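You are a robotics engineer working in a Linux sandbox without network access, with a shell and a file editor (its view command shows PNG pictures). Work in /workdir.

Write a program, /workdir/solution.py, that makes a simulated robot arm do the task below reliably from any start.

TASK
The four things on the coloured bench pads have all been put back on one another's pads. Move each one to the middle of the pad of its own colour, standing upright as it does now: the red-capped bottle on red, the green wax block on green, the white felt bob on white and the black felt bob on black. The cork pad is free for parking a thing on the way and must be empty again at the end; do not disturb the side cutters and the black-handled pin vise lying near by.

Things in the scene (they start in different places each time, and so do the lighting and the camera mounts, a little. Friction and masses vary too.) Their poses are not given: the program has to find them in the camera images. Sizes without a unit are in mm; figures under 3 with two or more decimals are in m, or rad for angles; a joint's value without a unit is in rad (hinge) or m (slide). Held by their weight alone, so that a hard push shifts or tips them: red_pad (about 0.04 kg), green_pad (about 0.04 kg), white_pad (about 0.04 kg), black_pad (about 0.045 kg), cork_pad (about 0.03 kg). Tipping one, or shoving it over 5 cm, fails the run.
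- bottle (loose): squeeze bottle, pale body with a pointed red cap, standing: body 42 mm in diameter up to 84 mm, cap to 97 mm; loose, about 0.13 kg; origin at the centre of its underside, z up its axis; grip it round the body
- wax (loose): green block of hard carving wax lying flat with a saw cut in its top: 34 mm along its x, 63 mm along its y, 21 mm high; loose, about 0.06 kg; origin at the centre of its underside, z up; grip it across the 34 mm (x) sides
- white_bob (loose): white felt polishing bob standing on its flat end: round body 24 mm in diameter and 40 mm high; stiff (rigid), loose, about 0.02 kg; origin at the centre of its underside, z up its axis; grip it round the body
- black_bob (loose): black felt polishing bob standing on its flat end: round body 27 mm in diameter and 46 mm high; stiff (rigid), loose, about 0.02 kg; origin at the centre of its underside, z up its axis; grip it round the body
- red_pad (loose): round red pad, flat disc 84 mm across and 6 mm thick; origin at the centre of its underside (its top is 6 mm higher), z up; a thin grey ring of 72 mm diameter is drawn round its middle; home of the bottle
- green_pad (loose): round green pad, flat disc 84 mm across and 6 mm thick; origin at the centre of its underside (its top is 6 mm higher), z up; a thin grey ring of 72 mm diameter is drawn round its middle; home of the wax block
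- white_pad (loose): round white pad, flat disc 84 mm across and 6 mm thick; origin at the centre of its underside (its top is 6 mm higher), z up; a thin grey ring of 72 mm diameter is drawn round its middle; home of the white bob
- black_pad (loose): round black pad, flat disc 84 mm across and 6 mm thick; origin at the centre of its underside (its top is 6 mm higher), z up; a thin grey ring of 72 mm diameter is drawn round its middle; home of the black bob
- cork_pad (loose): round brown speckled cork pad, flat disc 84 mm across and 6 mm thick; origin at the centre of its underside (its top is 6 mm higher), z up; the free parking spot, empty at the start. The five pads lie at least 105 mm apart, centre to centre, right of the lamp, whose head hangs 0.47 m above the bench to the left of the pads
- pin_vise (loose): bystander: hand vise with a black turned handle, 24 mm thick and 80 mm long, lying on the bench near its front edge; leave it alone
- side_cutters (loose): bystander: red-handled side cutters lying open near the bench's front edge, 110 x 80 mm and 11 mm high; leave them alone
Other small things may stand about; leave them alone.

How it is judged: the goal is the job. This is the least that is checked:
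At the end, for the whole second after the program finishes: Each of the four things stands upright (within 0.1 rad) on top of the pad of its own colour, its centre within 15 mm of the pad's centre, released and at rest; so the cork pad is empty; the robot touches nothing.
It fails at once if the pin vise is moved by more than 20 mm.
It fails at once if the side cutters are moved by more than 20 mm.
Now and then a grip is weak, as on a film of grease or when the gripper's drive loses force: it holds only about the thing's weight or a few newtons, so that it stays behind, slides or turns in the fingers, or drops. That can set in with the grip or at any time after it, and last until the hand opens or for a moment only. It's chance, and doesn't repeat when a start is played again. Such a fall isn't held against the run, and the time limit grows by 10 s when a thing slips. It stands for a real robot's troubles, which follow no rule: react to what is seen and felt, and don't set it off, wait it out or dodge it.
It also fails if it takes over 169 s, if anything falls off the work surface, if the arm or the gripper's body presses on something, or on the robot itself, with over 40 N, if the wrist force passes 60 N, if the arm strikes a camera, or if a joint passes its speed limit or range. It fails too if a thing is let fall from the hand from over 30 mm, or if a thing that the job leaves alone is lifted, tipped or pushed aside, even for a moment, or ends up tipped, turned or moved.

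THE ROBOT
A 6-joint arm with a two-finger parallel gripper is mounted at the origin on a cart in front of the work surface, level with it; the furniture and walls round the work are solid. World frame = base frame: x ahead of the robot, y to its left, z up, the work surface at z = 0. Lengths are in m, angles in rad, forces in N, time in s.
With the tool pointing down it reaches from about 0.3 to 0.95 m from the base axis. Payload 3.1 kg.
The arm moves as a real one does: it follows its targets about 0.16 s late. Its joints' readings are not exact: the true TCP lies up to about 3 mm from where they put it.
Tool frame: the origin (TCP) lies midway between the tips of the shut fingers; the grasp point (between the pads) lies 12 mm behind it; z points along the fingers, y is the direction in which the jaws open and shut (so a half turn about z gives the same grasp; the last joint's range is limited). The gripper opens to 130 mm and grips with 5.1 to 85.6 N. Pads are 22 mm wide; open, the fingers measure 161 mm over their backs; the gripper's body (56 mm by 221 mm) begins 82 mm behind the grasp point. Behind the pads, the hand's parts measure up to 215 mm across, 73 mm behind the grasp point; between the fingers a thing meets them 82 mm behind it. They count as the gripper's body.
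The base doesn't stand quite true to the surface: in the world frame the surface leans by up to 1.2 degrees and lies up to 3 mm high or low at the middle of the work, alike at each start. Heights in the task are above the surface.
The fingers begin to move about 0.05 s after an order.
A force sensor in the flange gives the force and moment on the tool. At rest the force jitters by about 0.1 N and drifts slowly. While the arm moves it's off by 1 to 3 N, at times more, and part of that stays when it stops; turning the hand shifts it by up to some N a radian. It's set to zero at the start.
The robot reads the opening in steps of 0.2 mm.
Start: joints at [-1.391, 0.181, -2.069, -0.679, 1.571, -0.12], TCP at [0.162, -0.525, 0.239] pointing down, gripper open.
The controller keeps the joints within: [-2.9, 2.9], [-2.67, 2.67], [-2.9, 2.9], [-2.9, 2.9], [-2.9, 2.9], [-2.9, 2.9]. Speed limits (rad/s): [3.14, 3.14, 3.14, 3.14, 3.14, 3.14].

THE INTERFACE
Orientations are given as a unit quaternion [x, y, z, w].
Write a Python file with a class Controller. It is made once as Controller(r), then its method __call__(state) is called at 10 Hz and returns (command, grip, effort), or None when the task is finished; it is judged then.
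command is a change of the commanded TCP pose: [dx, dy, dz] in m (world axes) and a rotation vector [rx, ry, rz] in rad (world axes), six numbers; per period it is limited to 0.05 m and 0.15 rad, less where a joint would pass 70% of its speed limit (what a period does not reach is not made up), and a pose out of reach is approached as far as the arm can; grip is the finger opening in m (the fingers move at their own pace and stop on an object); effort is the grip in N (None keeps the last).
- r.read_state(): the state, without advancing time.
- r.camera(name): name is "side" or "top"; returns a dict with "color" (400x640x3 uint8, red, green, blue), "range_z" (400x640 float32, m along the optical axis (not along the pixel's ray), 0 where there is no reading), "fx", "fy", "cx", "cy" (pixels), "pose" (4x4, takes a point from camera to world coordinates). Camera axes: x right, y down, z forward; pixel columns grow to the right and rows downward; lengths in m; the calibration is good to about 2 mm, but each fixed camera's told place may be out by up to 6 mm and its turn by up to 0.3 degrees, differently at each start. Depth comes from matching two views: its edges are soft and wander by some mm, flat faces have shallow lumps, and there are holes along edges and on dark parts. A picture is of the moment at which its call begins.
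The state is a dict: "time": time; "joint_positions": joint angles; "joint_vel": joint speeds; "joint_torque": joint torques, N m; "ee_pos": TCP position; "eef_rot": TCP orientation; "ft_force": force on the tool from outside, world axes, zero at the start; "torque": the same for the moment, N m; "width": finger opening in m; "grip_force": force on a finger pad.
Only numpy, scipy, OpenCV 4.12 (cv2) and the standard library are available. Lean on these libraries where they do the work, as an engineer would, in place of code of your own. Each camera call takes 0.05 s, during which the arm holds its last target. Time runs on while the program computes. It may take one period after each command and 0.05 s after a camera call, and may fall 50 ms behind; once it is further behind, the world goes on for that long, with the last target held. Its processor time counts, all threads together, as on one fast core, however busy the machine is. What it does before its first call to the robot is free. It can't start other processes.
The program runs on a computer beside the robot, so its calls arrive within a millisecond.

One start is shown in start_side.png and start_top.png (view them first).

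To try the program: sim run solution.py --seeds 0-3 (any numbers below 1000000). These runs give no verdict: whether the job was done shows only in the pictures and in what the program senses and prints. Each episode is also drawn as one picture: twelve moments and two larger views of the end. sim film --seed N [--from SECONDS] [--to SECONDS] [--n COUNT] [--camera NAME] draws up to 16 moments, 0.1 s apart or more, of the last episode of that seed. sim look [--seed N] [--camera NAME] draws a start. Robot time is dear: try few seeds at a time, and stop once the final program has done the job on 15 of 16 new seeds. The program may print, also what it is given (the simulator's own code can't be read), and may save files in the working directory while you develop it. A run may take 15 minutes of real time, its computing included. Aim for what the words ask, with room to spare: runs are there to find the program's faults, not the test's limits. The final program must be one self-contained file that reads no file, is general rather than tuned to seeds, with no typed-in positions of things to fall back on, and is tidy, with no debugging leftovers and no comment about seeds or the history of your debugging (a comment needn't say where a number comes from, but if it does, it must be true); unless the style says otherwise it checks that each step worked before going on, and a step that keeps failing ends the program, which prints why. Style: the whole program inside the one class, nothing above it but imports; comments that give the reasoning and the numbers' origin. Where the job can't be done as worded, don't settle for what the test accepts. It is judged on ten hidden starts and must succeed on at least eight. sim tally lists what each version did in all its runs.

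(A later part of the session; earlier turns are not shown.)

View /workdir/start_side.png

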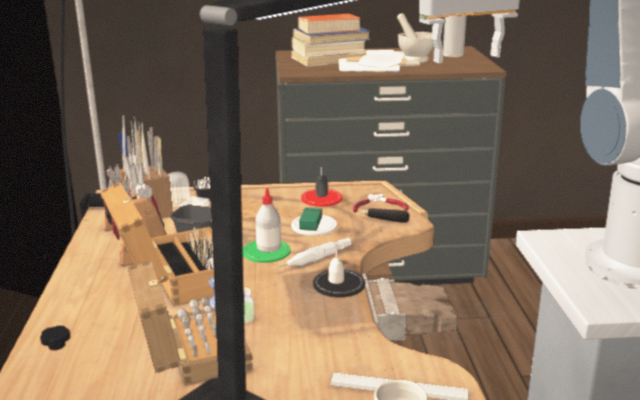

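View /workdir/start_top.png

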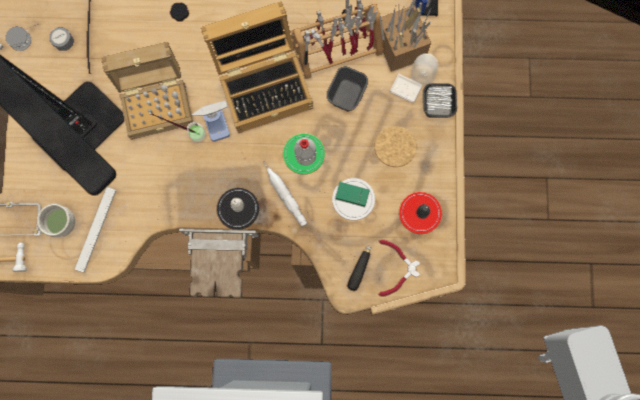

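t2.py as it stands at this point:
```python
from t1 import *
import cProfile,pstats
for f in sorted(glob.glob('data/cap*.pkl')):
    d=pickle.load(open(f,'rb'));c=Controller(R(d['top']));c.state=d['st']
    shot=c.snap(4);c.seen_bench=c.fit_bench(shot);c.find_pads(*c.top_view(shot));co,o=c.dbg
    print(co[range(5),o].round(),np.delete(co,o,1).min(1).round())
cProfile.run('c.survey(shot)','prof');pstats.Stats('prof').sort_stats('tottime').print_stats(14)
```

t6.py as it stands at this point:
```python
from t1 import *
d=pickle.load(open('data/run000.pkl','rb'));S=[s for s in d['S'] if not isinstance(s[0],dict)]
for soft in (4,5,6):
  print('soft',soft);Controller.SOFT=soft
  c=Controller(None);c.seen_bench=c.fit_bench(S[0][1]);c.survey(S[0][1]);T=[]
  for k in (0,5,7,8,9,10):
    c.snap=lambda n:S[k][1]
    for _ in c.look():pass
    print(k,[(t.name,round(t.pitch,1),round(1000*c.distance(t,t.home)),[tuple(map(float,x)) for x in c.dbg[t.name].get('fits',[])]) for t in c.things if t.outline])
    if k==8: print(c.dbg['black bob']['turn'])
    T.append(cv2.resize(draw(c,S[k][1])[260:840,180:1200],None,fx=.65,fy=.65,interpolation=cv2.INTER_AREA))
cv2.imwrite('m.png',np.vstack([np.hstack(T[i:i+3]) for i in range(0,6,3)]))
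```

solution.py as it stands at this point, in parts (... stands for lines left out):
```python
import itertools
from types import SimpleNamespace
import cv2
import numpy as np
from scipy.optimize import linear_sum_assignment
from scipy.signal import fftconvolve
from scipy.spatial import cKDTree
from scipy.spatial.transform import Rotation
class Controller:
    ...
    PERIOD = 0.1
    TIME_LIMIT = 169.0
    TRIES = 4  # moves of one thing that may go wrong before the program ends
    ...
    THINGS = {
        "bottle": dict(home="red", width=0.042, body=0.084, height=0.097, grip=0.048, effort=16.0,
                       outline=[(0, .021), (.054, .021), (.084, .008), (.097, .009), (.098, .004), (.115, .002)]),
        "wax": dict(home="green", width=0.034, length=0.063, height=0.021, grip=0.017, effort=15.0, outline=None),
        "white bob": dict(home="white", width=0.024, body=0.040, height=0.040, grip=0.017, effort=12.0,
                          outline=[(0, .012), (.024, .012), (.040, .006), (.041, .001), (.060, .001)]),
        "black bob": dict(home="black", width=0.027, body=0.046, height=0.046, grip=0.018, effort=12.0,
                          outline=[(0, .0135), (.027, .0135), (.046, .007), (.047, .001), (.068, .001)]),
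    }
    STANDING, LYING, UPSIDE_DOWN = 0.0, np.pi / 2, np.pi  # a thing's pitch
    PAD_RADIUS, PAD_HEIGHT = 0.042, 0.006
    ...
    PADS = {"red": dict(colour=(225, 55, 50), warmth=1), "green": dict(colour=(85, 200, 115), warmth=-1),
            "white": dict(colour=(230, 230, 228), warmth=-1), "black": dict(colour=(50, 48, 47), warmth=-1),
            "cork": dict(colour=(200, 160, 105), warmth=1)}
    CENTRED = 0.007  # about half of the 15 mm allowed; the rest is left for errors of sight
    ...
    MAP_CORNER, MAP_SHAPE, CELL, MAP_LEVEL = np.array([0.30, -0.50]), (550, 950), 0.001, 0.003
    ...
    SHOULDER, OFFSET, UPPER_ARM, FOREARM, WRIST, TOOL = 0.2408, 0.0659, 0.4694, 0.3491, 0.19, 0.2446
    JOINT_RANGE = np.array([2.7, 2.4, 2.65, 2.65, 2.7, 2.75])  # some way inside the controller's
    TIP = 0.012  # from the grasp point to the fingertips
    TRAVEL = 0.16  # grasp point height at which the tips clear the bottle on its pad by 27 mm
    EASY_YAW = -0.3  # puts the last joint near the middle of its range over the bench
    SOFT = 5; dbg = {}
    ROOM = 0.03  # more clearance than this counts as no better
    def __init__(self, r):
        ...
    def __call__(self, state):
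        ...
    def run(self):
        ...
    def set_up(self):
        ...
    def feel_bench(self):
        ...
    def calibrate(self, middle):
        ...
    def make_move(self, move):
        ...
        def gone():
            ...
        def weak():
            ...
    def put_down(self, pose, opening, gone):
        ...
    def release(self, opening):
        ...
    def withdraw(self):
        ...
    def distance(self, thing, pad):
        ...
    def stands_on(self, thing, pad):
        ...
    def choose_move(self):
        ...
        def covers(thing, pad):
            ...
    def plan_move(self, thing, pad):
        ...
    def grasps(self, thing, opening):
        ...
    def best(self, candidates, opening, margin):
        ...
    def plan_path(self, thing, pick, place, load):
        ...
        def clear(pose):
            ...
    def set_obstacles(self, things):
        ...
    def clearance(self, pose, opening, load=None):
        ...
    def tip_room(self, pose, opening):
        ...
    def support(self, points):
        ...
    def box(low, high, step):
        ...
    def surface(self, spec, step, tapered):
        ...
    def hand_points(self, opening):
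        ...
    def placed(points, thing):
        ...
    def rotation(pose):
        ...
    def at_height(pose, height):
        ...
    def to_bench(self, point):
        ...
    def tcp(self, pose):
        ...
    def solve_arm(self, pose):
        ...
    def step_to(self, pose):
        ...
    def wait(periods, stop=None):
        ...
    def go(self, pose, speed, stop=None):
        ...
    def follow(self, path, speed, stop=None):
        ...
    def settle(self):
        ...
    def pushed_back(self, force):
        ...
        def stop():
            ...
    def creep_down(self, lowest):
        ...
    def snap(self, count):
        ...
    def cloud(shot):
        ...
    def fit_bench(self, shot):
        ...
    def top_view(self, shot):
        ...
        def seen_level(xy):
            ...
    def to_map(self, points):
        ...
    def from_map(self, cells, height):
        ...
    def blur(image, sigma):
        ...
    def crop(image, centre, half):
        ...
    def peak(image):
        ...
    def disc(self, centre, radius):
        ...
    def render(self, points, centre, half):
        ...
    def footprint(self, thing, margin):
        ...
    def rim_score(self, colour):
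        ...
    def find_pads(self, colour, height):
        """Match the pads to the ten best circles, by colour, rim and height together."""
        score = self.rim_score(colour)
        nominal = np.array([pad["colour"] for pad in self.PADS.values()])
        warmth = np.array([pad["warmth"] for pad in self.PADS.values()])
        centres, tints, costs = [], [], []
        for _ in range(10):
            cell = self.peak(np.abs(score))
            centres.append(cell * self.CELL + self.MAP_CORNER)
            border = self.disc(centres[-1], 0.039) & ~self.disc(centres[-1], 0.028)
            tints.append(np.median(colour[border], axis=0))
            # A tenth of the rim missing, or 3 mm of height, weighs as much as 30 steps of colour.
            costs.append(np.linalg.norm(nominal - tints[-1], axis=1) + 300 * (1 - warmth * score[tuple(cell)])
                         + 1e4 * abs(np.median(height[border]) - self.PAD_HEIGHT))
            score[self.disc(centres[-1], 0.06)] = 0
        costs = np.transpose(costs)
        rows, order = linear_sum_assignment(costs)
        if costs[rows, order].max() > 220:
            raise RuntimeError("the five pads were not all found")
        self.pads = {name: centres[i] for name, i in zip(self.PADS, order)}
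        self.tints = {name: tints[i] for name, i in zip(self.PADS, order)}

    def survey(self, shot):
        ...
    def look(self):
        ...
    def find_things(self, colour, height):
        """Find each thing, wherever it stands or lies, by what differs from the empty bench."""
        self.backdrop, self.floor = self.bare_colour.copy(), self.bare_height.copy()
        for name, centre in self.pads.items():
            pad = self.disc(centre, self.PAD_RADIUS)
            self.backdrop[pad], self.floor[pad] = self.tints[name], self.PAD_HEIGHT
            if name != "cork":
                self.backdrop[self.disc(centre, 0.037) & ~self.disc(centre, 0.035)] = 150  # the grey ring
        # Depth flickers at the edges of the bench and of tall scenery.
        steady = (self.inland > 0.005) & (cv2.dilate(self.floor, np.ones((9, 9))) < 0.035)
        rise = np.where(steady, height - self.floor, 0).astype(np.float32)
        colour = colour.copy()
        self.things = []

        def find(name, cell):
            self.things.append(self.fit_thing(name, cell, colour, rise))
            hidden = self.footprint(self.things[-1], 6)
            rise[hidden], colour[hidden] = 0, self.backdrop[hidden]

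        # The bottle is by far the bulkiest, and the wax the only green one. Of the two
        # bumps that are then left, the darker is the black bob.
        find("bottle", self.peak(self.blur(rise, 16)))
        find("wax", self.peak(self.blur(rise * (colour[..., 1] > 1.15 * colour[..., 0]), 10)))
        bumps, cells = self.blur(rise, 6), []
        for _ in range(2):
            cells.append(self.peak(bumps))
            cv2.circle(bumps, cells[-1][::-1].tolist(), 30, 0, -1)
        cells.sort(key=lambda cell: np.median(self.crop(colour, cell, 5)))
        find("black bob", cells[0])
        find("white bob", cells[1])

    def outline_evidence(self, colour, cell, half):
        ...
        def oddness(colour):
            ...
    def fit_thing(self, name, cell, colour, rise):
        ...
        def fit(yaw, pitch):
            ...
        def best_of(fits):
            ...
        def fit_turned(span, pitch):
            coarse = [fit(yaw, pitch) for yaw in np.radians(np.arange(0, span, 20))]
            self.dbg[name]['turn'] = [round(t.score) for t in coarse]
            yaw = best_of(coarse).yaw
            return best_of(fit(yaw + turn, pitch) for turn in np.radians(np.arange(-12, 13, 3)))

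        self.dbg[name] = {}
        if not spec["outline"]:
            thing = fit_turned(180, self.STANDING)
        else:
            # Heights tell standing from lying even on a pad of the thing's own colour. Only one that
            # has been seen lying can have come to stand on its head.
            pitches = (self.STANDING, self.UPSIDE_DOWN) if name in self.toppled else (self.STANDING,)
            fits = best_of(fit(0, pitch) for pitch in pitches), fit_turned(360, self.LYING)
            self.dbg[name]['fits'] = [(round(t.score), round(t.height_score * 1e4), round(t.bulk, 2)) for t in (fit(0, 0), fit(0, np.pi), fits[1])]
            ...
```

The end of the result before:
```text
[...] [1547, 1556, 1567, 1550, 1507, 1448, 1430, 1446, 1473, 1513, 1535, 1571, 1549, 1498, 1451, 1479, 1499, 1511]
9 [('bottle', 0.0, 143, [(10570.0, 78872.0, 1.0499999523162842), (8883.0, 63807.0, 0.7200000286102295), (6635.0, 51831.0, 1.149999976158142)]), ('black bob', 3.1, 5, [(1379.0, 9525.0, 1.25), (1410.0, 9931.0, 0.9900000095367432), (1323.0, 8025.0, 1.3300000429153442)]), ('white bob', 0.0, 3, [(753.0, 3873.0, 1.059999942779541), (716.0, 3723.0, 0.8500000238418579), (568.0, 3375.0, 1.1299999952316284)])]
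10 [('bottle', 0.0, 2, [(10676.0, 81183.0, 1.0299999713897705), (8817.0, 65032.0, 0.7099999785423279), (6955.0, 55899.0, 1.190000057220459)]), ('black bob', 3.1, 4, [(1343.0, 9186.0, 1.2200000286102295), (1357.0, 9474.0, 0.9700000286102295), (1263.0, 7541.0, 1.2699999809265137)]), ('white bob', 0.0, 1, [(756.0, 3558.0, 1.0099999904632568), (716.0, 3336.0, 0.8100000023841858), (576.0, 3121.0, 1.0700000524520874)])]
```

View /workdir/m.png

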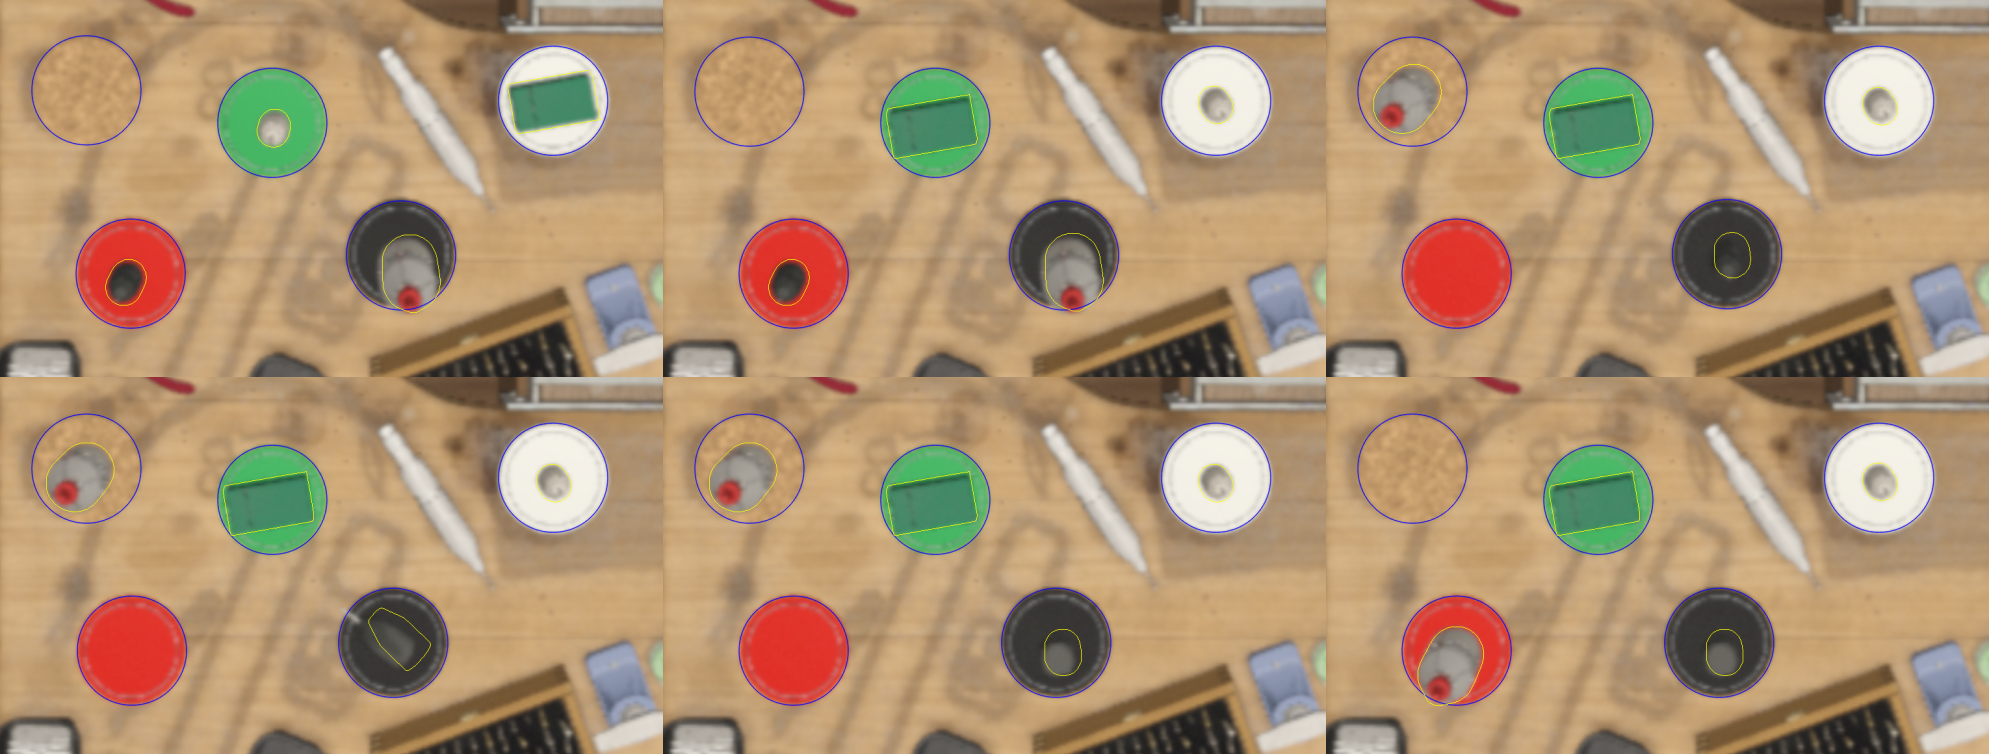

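```bash
cd /workdir; cat > ed.py <<'E'
s=open('solution.py').read()
def between(a,b,new):
    global s
    i=s.index(a); j=s.index(b,i) if b else len(s); s=s[:i]+new+s[j:]
def rep(a,b):
    global s
    assert s.count(a)==1,(a,s.count(a)); s=s.replace(a,b)
def save(): open('solution.py','w').write(s)
E
cat > ed4.py <<'E'
from ed import *
rep('''            pad = self.disc(centre, self.PAD_RADIUS)
            self.backdrop[pad], self.floor[pad] = self.tints[name], self.PAD_HEIGHT
''','''            pad = self.disc(centre, self.PAD_RADIUS)
            self.backdrop[pad], self.floor[pad] = self.tint(colour, height, centre), self.PAD_HEIGHT
''')
rep('''        self.tints = {name: tints[i] for name, i in zip(self.PADS, order)}
''','''
    def tint(self, colour, height, centre):
        """A pad's colour, from the lowest fifth inside its ring, which no thing is covering."""
        inside = self.disc(centre, 0.033)
        heights = height[inside]
        return np.median(colour[inside][heights <= np.percentile(heights, 20)], axis=0)
''')
rep("centres, tints, costs = [], [], []","centres, costs = [], []")
rep('''            tints.append(np.median(colour[border], axis=0))
''','''            tint = self.tint(colour, height, centres[-1])
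''')
rep("nominal - tints[-1]","nominal - tint")
rep("        rows, order = linear_sum_assignment(costs)\n","        rows, order = linear_sum_assignment(costs)\n        self.dbg['pads'] = costs, order\n")
rep("round(t.bulk, 2))","round(float(t.bulk), 2))")
save()
E
python3 ed4.py; sed -i 's/for soft in (4,5,6)/for soft in (5,)/; s/ if t.outline\]/ if "bob" in t.name]/' t6.py; python3 t6.py; sed -i "s/co,o=c.dbg/co,o=c.dbg['pads']/" t2.py; python3 t2.py | head -12
```

View /workdir/m.png

```text
soft 5
0 [('black bob', 0.0, 210, [(1317.0, 6611.0, 0.93), (1188.0, 5805.0, 0.74), (760.0, 5353.0, 1.02)]), ('white bob', 0.0, 215, [(887.0, 4102.0, 1.02), (858.0, 3923.0, 0.83), (482.0, 3623.0, 1.12)])]
5 [('black bob', 0.0, 210, [(1328.0, 6689.0, 0.94), (1210.0, 5902.0, 0.74), (758.0, 5368.0, 1.02)]), ('white bob', 0.0, 2, [(843.0, 3439.0, 0.92), (786.0, 3078.0, 0.75), (519.0, 3098.0, 1.02)])]
7 [('black bob', 0.0, 2, [(1267.0, 7538.0, 1.02), (1229.0, 7165.0, 0.82), (1133.0, 6290.0, 1.1)]), ('white bob', 0.0, 2, [(847.0, 3450.0, 0.93), (783.0, 3069.0, 0.74), (504.0, 3038.0, 1.02)])]
8 [('black bob', 1.6, 12, [(760.0, 4133.0, 0.76), (695.0, 3379.0, 0.65), (788.0, 5542.0, 1.02)]), ('white bob', 0.0, 2, [(938.0, 4344.0, 1.03), (894.0, 4236.0, 0.82), (608.0, 3874.0, 1.16)])]
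[406, 547, 668, 691, 641, 530, 408, 360, 393, 455, 575, 727, 772, 639, 517, 386, 316, 324]
9 [('black bob', 3.1, 3, [(1104.0, 9648.0, 1.16), (1141.0, 9950.0, 0.94), (636.0, 8093.0, 1.23)]), ('white bob', 0.0, 2, [(896.0, 3895.0, 0.98), (848.0, 3642.0, 0.79), (555.0, 3421.0, 1.08)])]
10 [('black bob', 3.1, 3, [(1075.0, 9295.0, 1.15), (1096.0, 9468.0, 0.92), (585.0, 7565.0, 1.19)]), ('white bob', 0.0, 1, [(871.0, 3560.0, 0.95), (818.0, 3221.0, 0.77), (525.0, 3169.0, 1.04)])]
[ 26.  55.  61. 119.  89.] [526. 324. 403. 328. 457.]
[ 32.  52.  52.  79. 105.] [503. 324. 430. 338. 461.]
[ 30.  81.  56.  52. 110.] [351. 342. 386. 324. 236.]
[58. 44. 51. 76. 77.] [526. 353. 424. 313. 491.]
[128.  22.  36.  52. 114.] [534. 273. 329. 342. 468.]
[ 76.  49.  56.  60. 111.] [531. 364. 425. 321. 468.]
[87. 56. 36. 82. 95.] [337. 348. 407. 310. 261.]
[ 85.  73.  64.  67. 117.] [516. 339. 384. 321. 449.]
[56. 38. 44. 63. 94.] [530. 329. 390. 294. 533.]
[ 78.  69.  50.  85. 134.] [611. 341. 407. 294. 636.]
[ 72.  45.  75. 101. 111.] [604. 328. 347. 347. 601.]
[43. 54. 63. 63. 90.] [523. 353. 408. 299. 463.]
```

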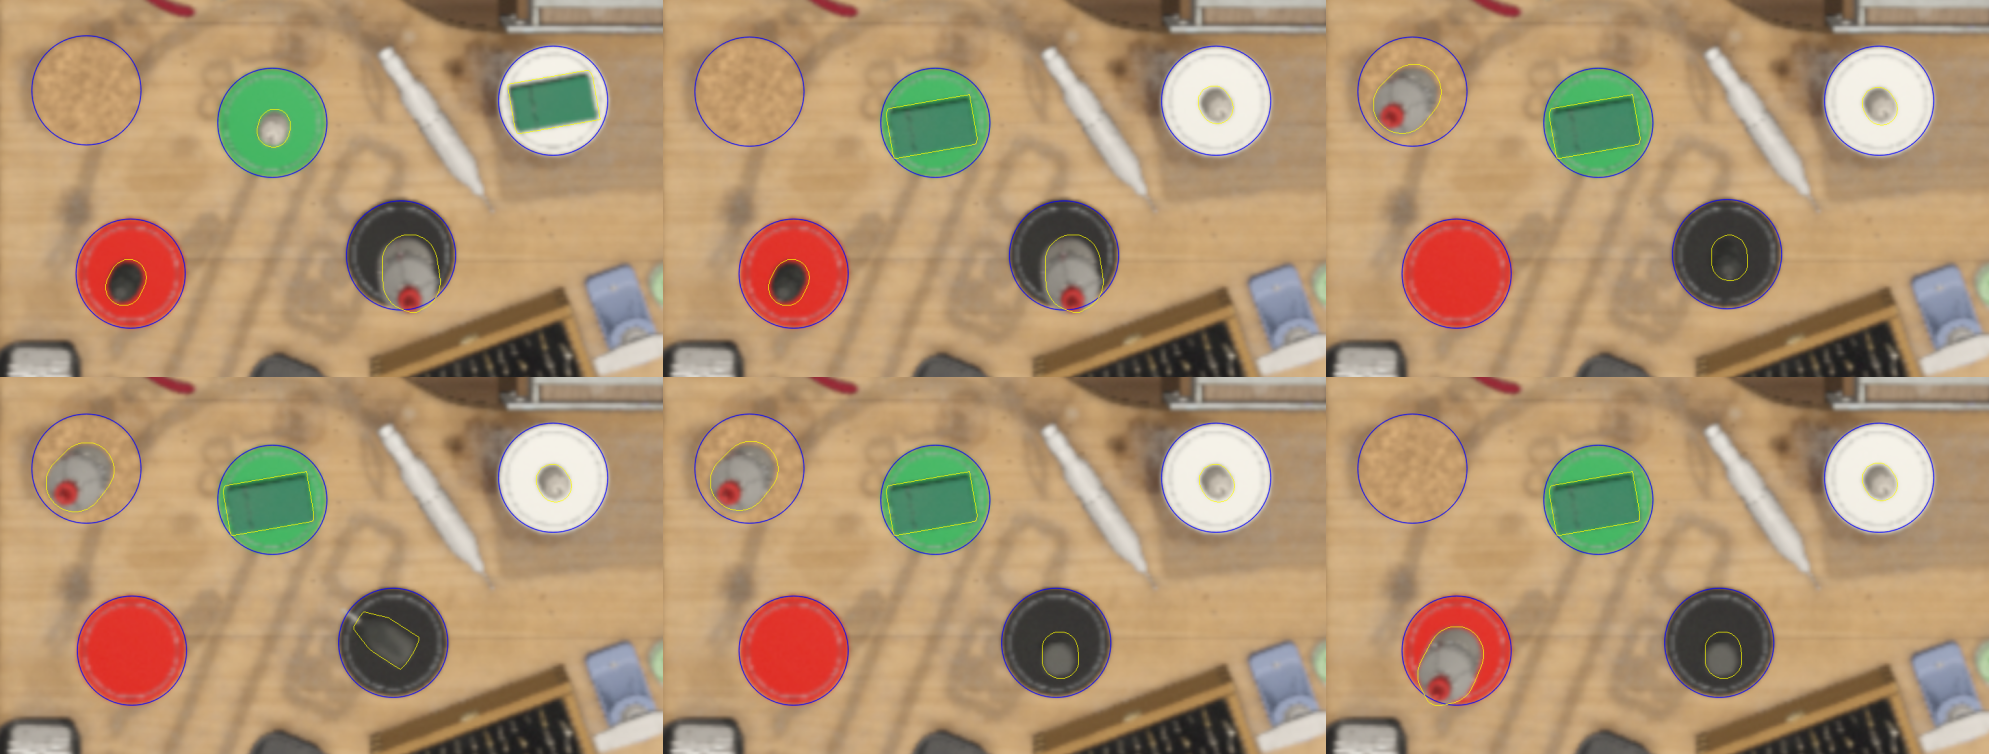

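```bash
cd /workdir; cat > wrap.txt <<'E'

import pickle, os, time
Base=Controller
class Controller(Base):
    def __init__(s,r):
        Base.__init__(s,r); s.L=[]; s.S=[]; s.M=[]; s.side=[]; s.id=int(time.time()*1000)%100000
    def __call__(s,st):
        try: out=Base.__call__(s,st)
        except Exception:
            s.dump(); raise
        s.L.append((st,getattr(s,'pose',np.zeros(5)).copy(),s.target[0].copy(),s.opening,s.bench.copy()))
        if out is None: s.dump()
        return out
    def dump(s):
        pickle.dump(dict(L=s.L,S=s.S,M=s.M,side=s.side,shift=s.camera_shift,seen=s.seen_bench,bench=s.bench),open('/workdir/data/run%03d.pkl'%s.id,'wb'))
        print('log',s.id,'shift',(s.camera_shift*1000).round(1),'bench',s.bench.round(4),'at middle %.1f'%(1000*s.bench@[.55,-.18,1]))
    def snap(s,n):
        o=Base.snap(s,n); s.S.append((s.state['time'],dict(o,color=o['color'].astype(np.float16),range_z=o['range_z'].astype(np.float32)))); return o
    def make_move(s,m):
        s.M.append((s.state['time'],m,dict(s.pads),list(s.things)))
        print('      pick',m.pick.round(3),'place',m.place.round(3),'via',m.path[10,:3].round(3))
        return (yield from Base.make_move(s,m))
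    def put_down(s,pose,o,g):
        c=s.r.camera('side'); c.pop('range_z'); s.side.append((s.state,c))
        return (yield from Base.put_down(s,pose,o,g))
E
cat > lay.txt <<'E'
Logged=Controller
class Controller(Logged):
    def set_up(s):
        yield from Logged.set_up(s)
        rng=np.random.default_rng(int(s.pads['red'][0]*1e4))
        for name,where in LAY:
            t=next(t for t in s.things if t.name==name)
            t.position[2]+=2*t.grip; t.pitch=s.UPSIDE_DOWN
            s.set_obstacles([o for o in s.things if o is not t])
            goal=s.pads[where] if isinstance(where,str) and where!='here' else t.position[:2].copy() if isinstance(where,str) else np.array(where)
            s.pads['tmp']=goal; s.EASY_YAW=rng.uniform(-1.8,1.2)
            m=s.plan_move(t,'tmp'); del s.pads['tmp']; del s.EASY_YAW
            if m is None: print('cannot lay',name); continue
            if not isinstance(where,str): m.place[2]-=.004
            print('LAY',name,where,(yield from s.make_move(m)))
            yield from s.withdraw(); yield from s.look()
            print('   ',[(t.name,round(t.pitch,1),round(t.yaw,2)) for t in s.things],s.dbg[name])
E
cat solution.py wrap.txt > dev.py; (cat solution.py wrap.txt lay.txt; echo "LAY=[('white bob',(.60,-.205)),('black bob','here'),('bottle','here')]") > devlay.py
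(sim run dev.py --seeds 1-2 > o1.txt &) ; time sim run devlay.py --seeds 3; sleep 20; cat o1.txt
```

```text
seed 3: ran (123.67 s, 5.67 s of it while the program computed)
  peaks (forces smoothed over 0.04 s; joint_speed as a share of its limit): {'wrist_N': 11.34, 'joint_speed': 0.47}
  printed:
    cannot lay white bob
    cannot lay black bob
          pick [ 0.49   0.014  0.054 -0.262 -0.785] place [0.49  0.014 0.027 1.047 0.785] via [0.49  0.014 0.14 ]
    LAY bottle here None
        [('bottle', 1.6, np.float64(4.19)), ('wax', 0.0, np.float64(-0.16)), ('black bob', 0.0, 0), ('white bob', 0.0, 0)] {'turn': [2499, 3950, 5809, 6555, 5819, 4191, 2712, 1764, 1589, 2393, 4009, 6208, 8010, 6140, 4314, 2815, 1993, 1753], 'fits': [(3624, 18008, 0.61), (543, -10070, 0.47), (8010, 47063, 1.07)]}
     28.2 s: bottle to the cork pad
          pick [0.49  0.014 0.027 1.047 0.785] place [ 0.609 -0.112  0.054  1.047 -0.785] via [ 0.571 -0.028  0.13 ]
     45.0 s: wax to the green pad
          pick [ 0.525 -0.224  0.023 -0.157  0.   ] place [ 0.493  0.014  0.023 -0.157  0.   ] via [ 0.509 -0.105  0.079]
     61.3 s: bottle to the red pad
          pick [ 0.609 -0.11   0.054 -0.262  0.   ] place [ 0.526 -0.219  0.054 -0.262  0.   ] via [ 0.568 -0.165  0.12 ]
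     76.5 s: black bob to the cork pad
          pick [ 0.484 -0.342  0.024  0.262  0.   ] place [ 0.609 -0.112  0.024  0.262  0.   ] via [ 0.467 -0.184  0.069]
     92.2 s: white bob to the white pad
          pick [ 0.63  -0.298  0.023 -0.262  0.   ] place [ 0.487 -0.344  0.023 -1.047  0.   ] via [ 0.559 -0.321  0.063]
    106.5 s: black bob to the black pad
          pick [ 0.61  -0.112  0.024  0.     0.   ] place [ 0.631 -0.3    0.024  0.     0.   ] via [ 0.62  -0.206  0.069]
    Done at 122 s; mm from the pads' middles: bottle 2, wax 1, black bob 1, white bob 3
    log 64780 shift [0.  3.6 0. ] bench [ 0.0023 -0.0132  0.0009] at middle 4.5
seed 3 drawn, picture: /workdir/pics/film_17_3.png
1 run
seed 1: ran (110.92 s, 5.12 s of it while the program computed)
  peaks (forces smoothed over 0.04 s; joint_speed as a share of its limit): {'wrist_N': 10.12, 'joint_speed': 0.47}
  printed:
      9.7 s: wax to the cork pad
          pick [ 0.484 -0.342  0.023 -0.297  0.   ] place [ 0.627 -0.295  0.023 -0.297  0.   ] via [ 0.555 -0.319  0.064]
             the grip lost its force
             the wax is standing 150 mm from the middle of that pad
     20.2 s: wax to the cork pad
          pick [ 0.486 -0.342  0.023 -0.297  0.   ] place [ 0.628 -0.295  0.023 -0.297  0.   ] via [ 0.557 -0.319  0.064]
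     34.7 s: white bob to the white pad
          pick [ 0.614 -0.115  0.023  0.     0.   ] place [ 0.484 -0.348  0.023  0.262  0.   ] via [ 0.575 -0.246  0.083]
     51.0 s: black bob to the black pad
          pick [ 0.505  0.024  0.024 -0.262  0.   ] place [ 0.613 -0.112  0.024  0.     0.   ] via [ 0.606 -0.007  0.069]
     66.8 s: bottle to the red pad
          pick [ 0.524 -0.213  0.054 -0.262  0.   ] place [ 0.502  0.028  0.054 -0.524  0.   ] via [ 0.543 -0.09   0.155]
     84.3 s: wax to the green pad
          pick [ 0.63  -0.295  0.023 -0.297  0.   ] place [ 0.523 -0.22   0.023 -0.297  0.   ] via [ 0.576 -0.257  0.044]
             the grip lost its force
             the wax is standing 130 mm from the middle of that pad
     95.3 s: wax to the green pad
          pick [ 0.63  -0.294  0.023 -0.297  0.   ] place [ 0.523 -0.22   0.023 -0.297  0.   ] via [ 0.576 -0.257  0.044]
    Done at 109 s; mm from the pads' middles: bottle 1, wax 1, black bob 2, white bob 2
    log 64771 shift [ 5.3 -8.   0. ] bench [-0.0008 -0.0053  0.0042] at middle 4.7
seed 2: ran (114.25 s, 5.05 s of it while the program computed)
  peaks (forces smoothed over 0.04 s; joint_speed as a share of its limit): {'wrist_N': 12.14, 'joint_speed': 0.47}
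  printed:
      9.4 s: wax to the cork pad
          pick [ 0.518 -0.208  0.023 -0.942  0.   ] place [ 0.496  0.016  0.023 -0.942  0.   ] via [ 0.537 -0.093  0.079]
             the grip lost its force
             the wax is standing 225 mm from the middle of that pad
     20.7 s: wax to the cork pad
          pick [ 0.518 -0.208  0.023 -0.942  0.   ] place [ 0.497  0.016  0.023 -0.942  0.   ] via [ 0.537 -0.093  0.079]
     36.9 s: white bob to the white pad
          pick [ 0.501 -0.34   0.023 -0.262  0.   ] place [ 0.517 -0.207  0.023 -0.262  0.   ] via [ 0.509 -0.274  0.063]
     51.1 s: black bob to the black pad
          pick [ 0.617 -0.099  0.024 -0.262  0.   ] place [ 0.5   -0.343  0.024 -0.262  0.   ] via [ 0.559 -0.221  0.069]
             the grip lost its force
             the black bob is standing 272 mm from the middle of that pad
     63.5 s: black bob to the black pad
          pick [ 0.617 -0.098  0.024 -0.262  0.   ] place [ 0.5   -0.343  0.024 -0.262  0.   ] via [ 0.559 -0.22   0.069]
     78.9 s: bottle to the red pad
          pick [ 0.639 -0.297  0.054 -0.262  0.   ] place [ 0.62  -0.106  0.054 -0.262  0.   ] via [ 0.629 -0.202  0.12 ]
     94.6 s: wax to the green pad
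          pick [ 0.498  0.014  0.023 -0.942  0.   ] place [ 0.631 -0.298  0.023 -0.942  0.   ] via [ 0.537 -0.153  0.094]
    Done at 112 s; mm from the pads' middles: bottle 6, wax 3, black bob 3, white bob 2
    log 64763 shift [-4.4 -1.8  0. ] bench [ 0.0058 -0.0075 -0.0005] at middle 4.1
seed 1 drawn, picture: /workdir/pics/film_16_1.png
seed 2 drawn, picture: /workdir/pics/film_16_2.png
2 run

real	3m27.666s
user	0m0.042s
sys	0m0.017s
```

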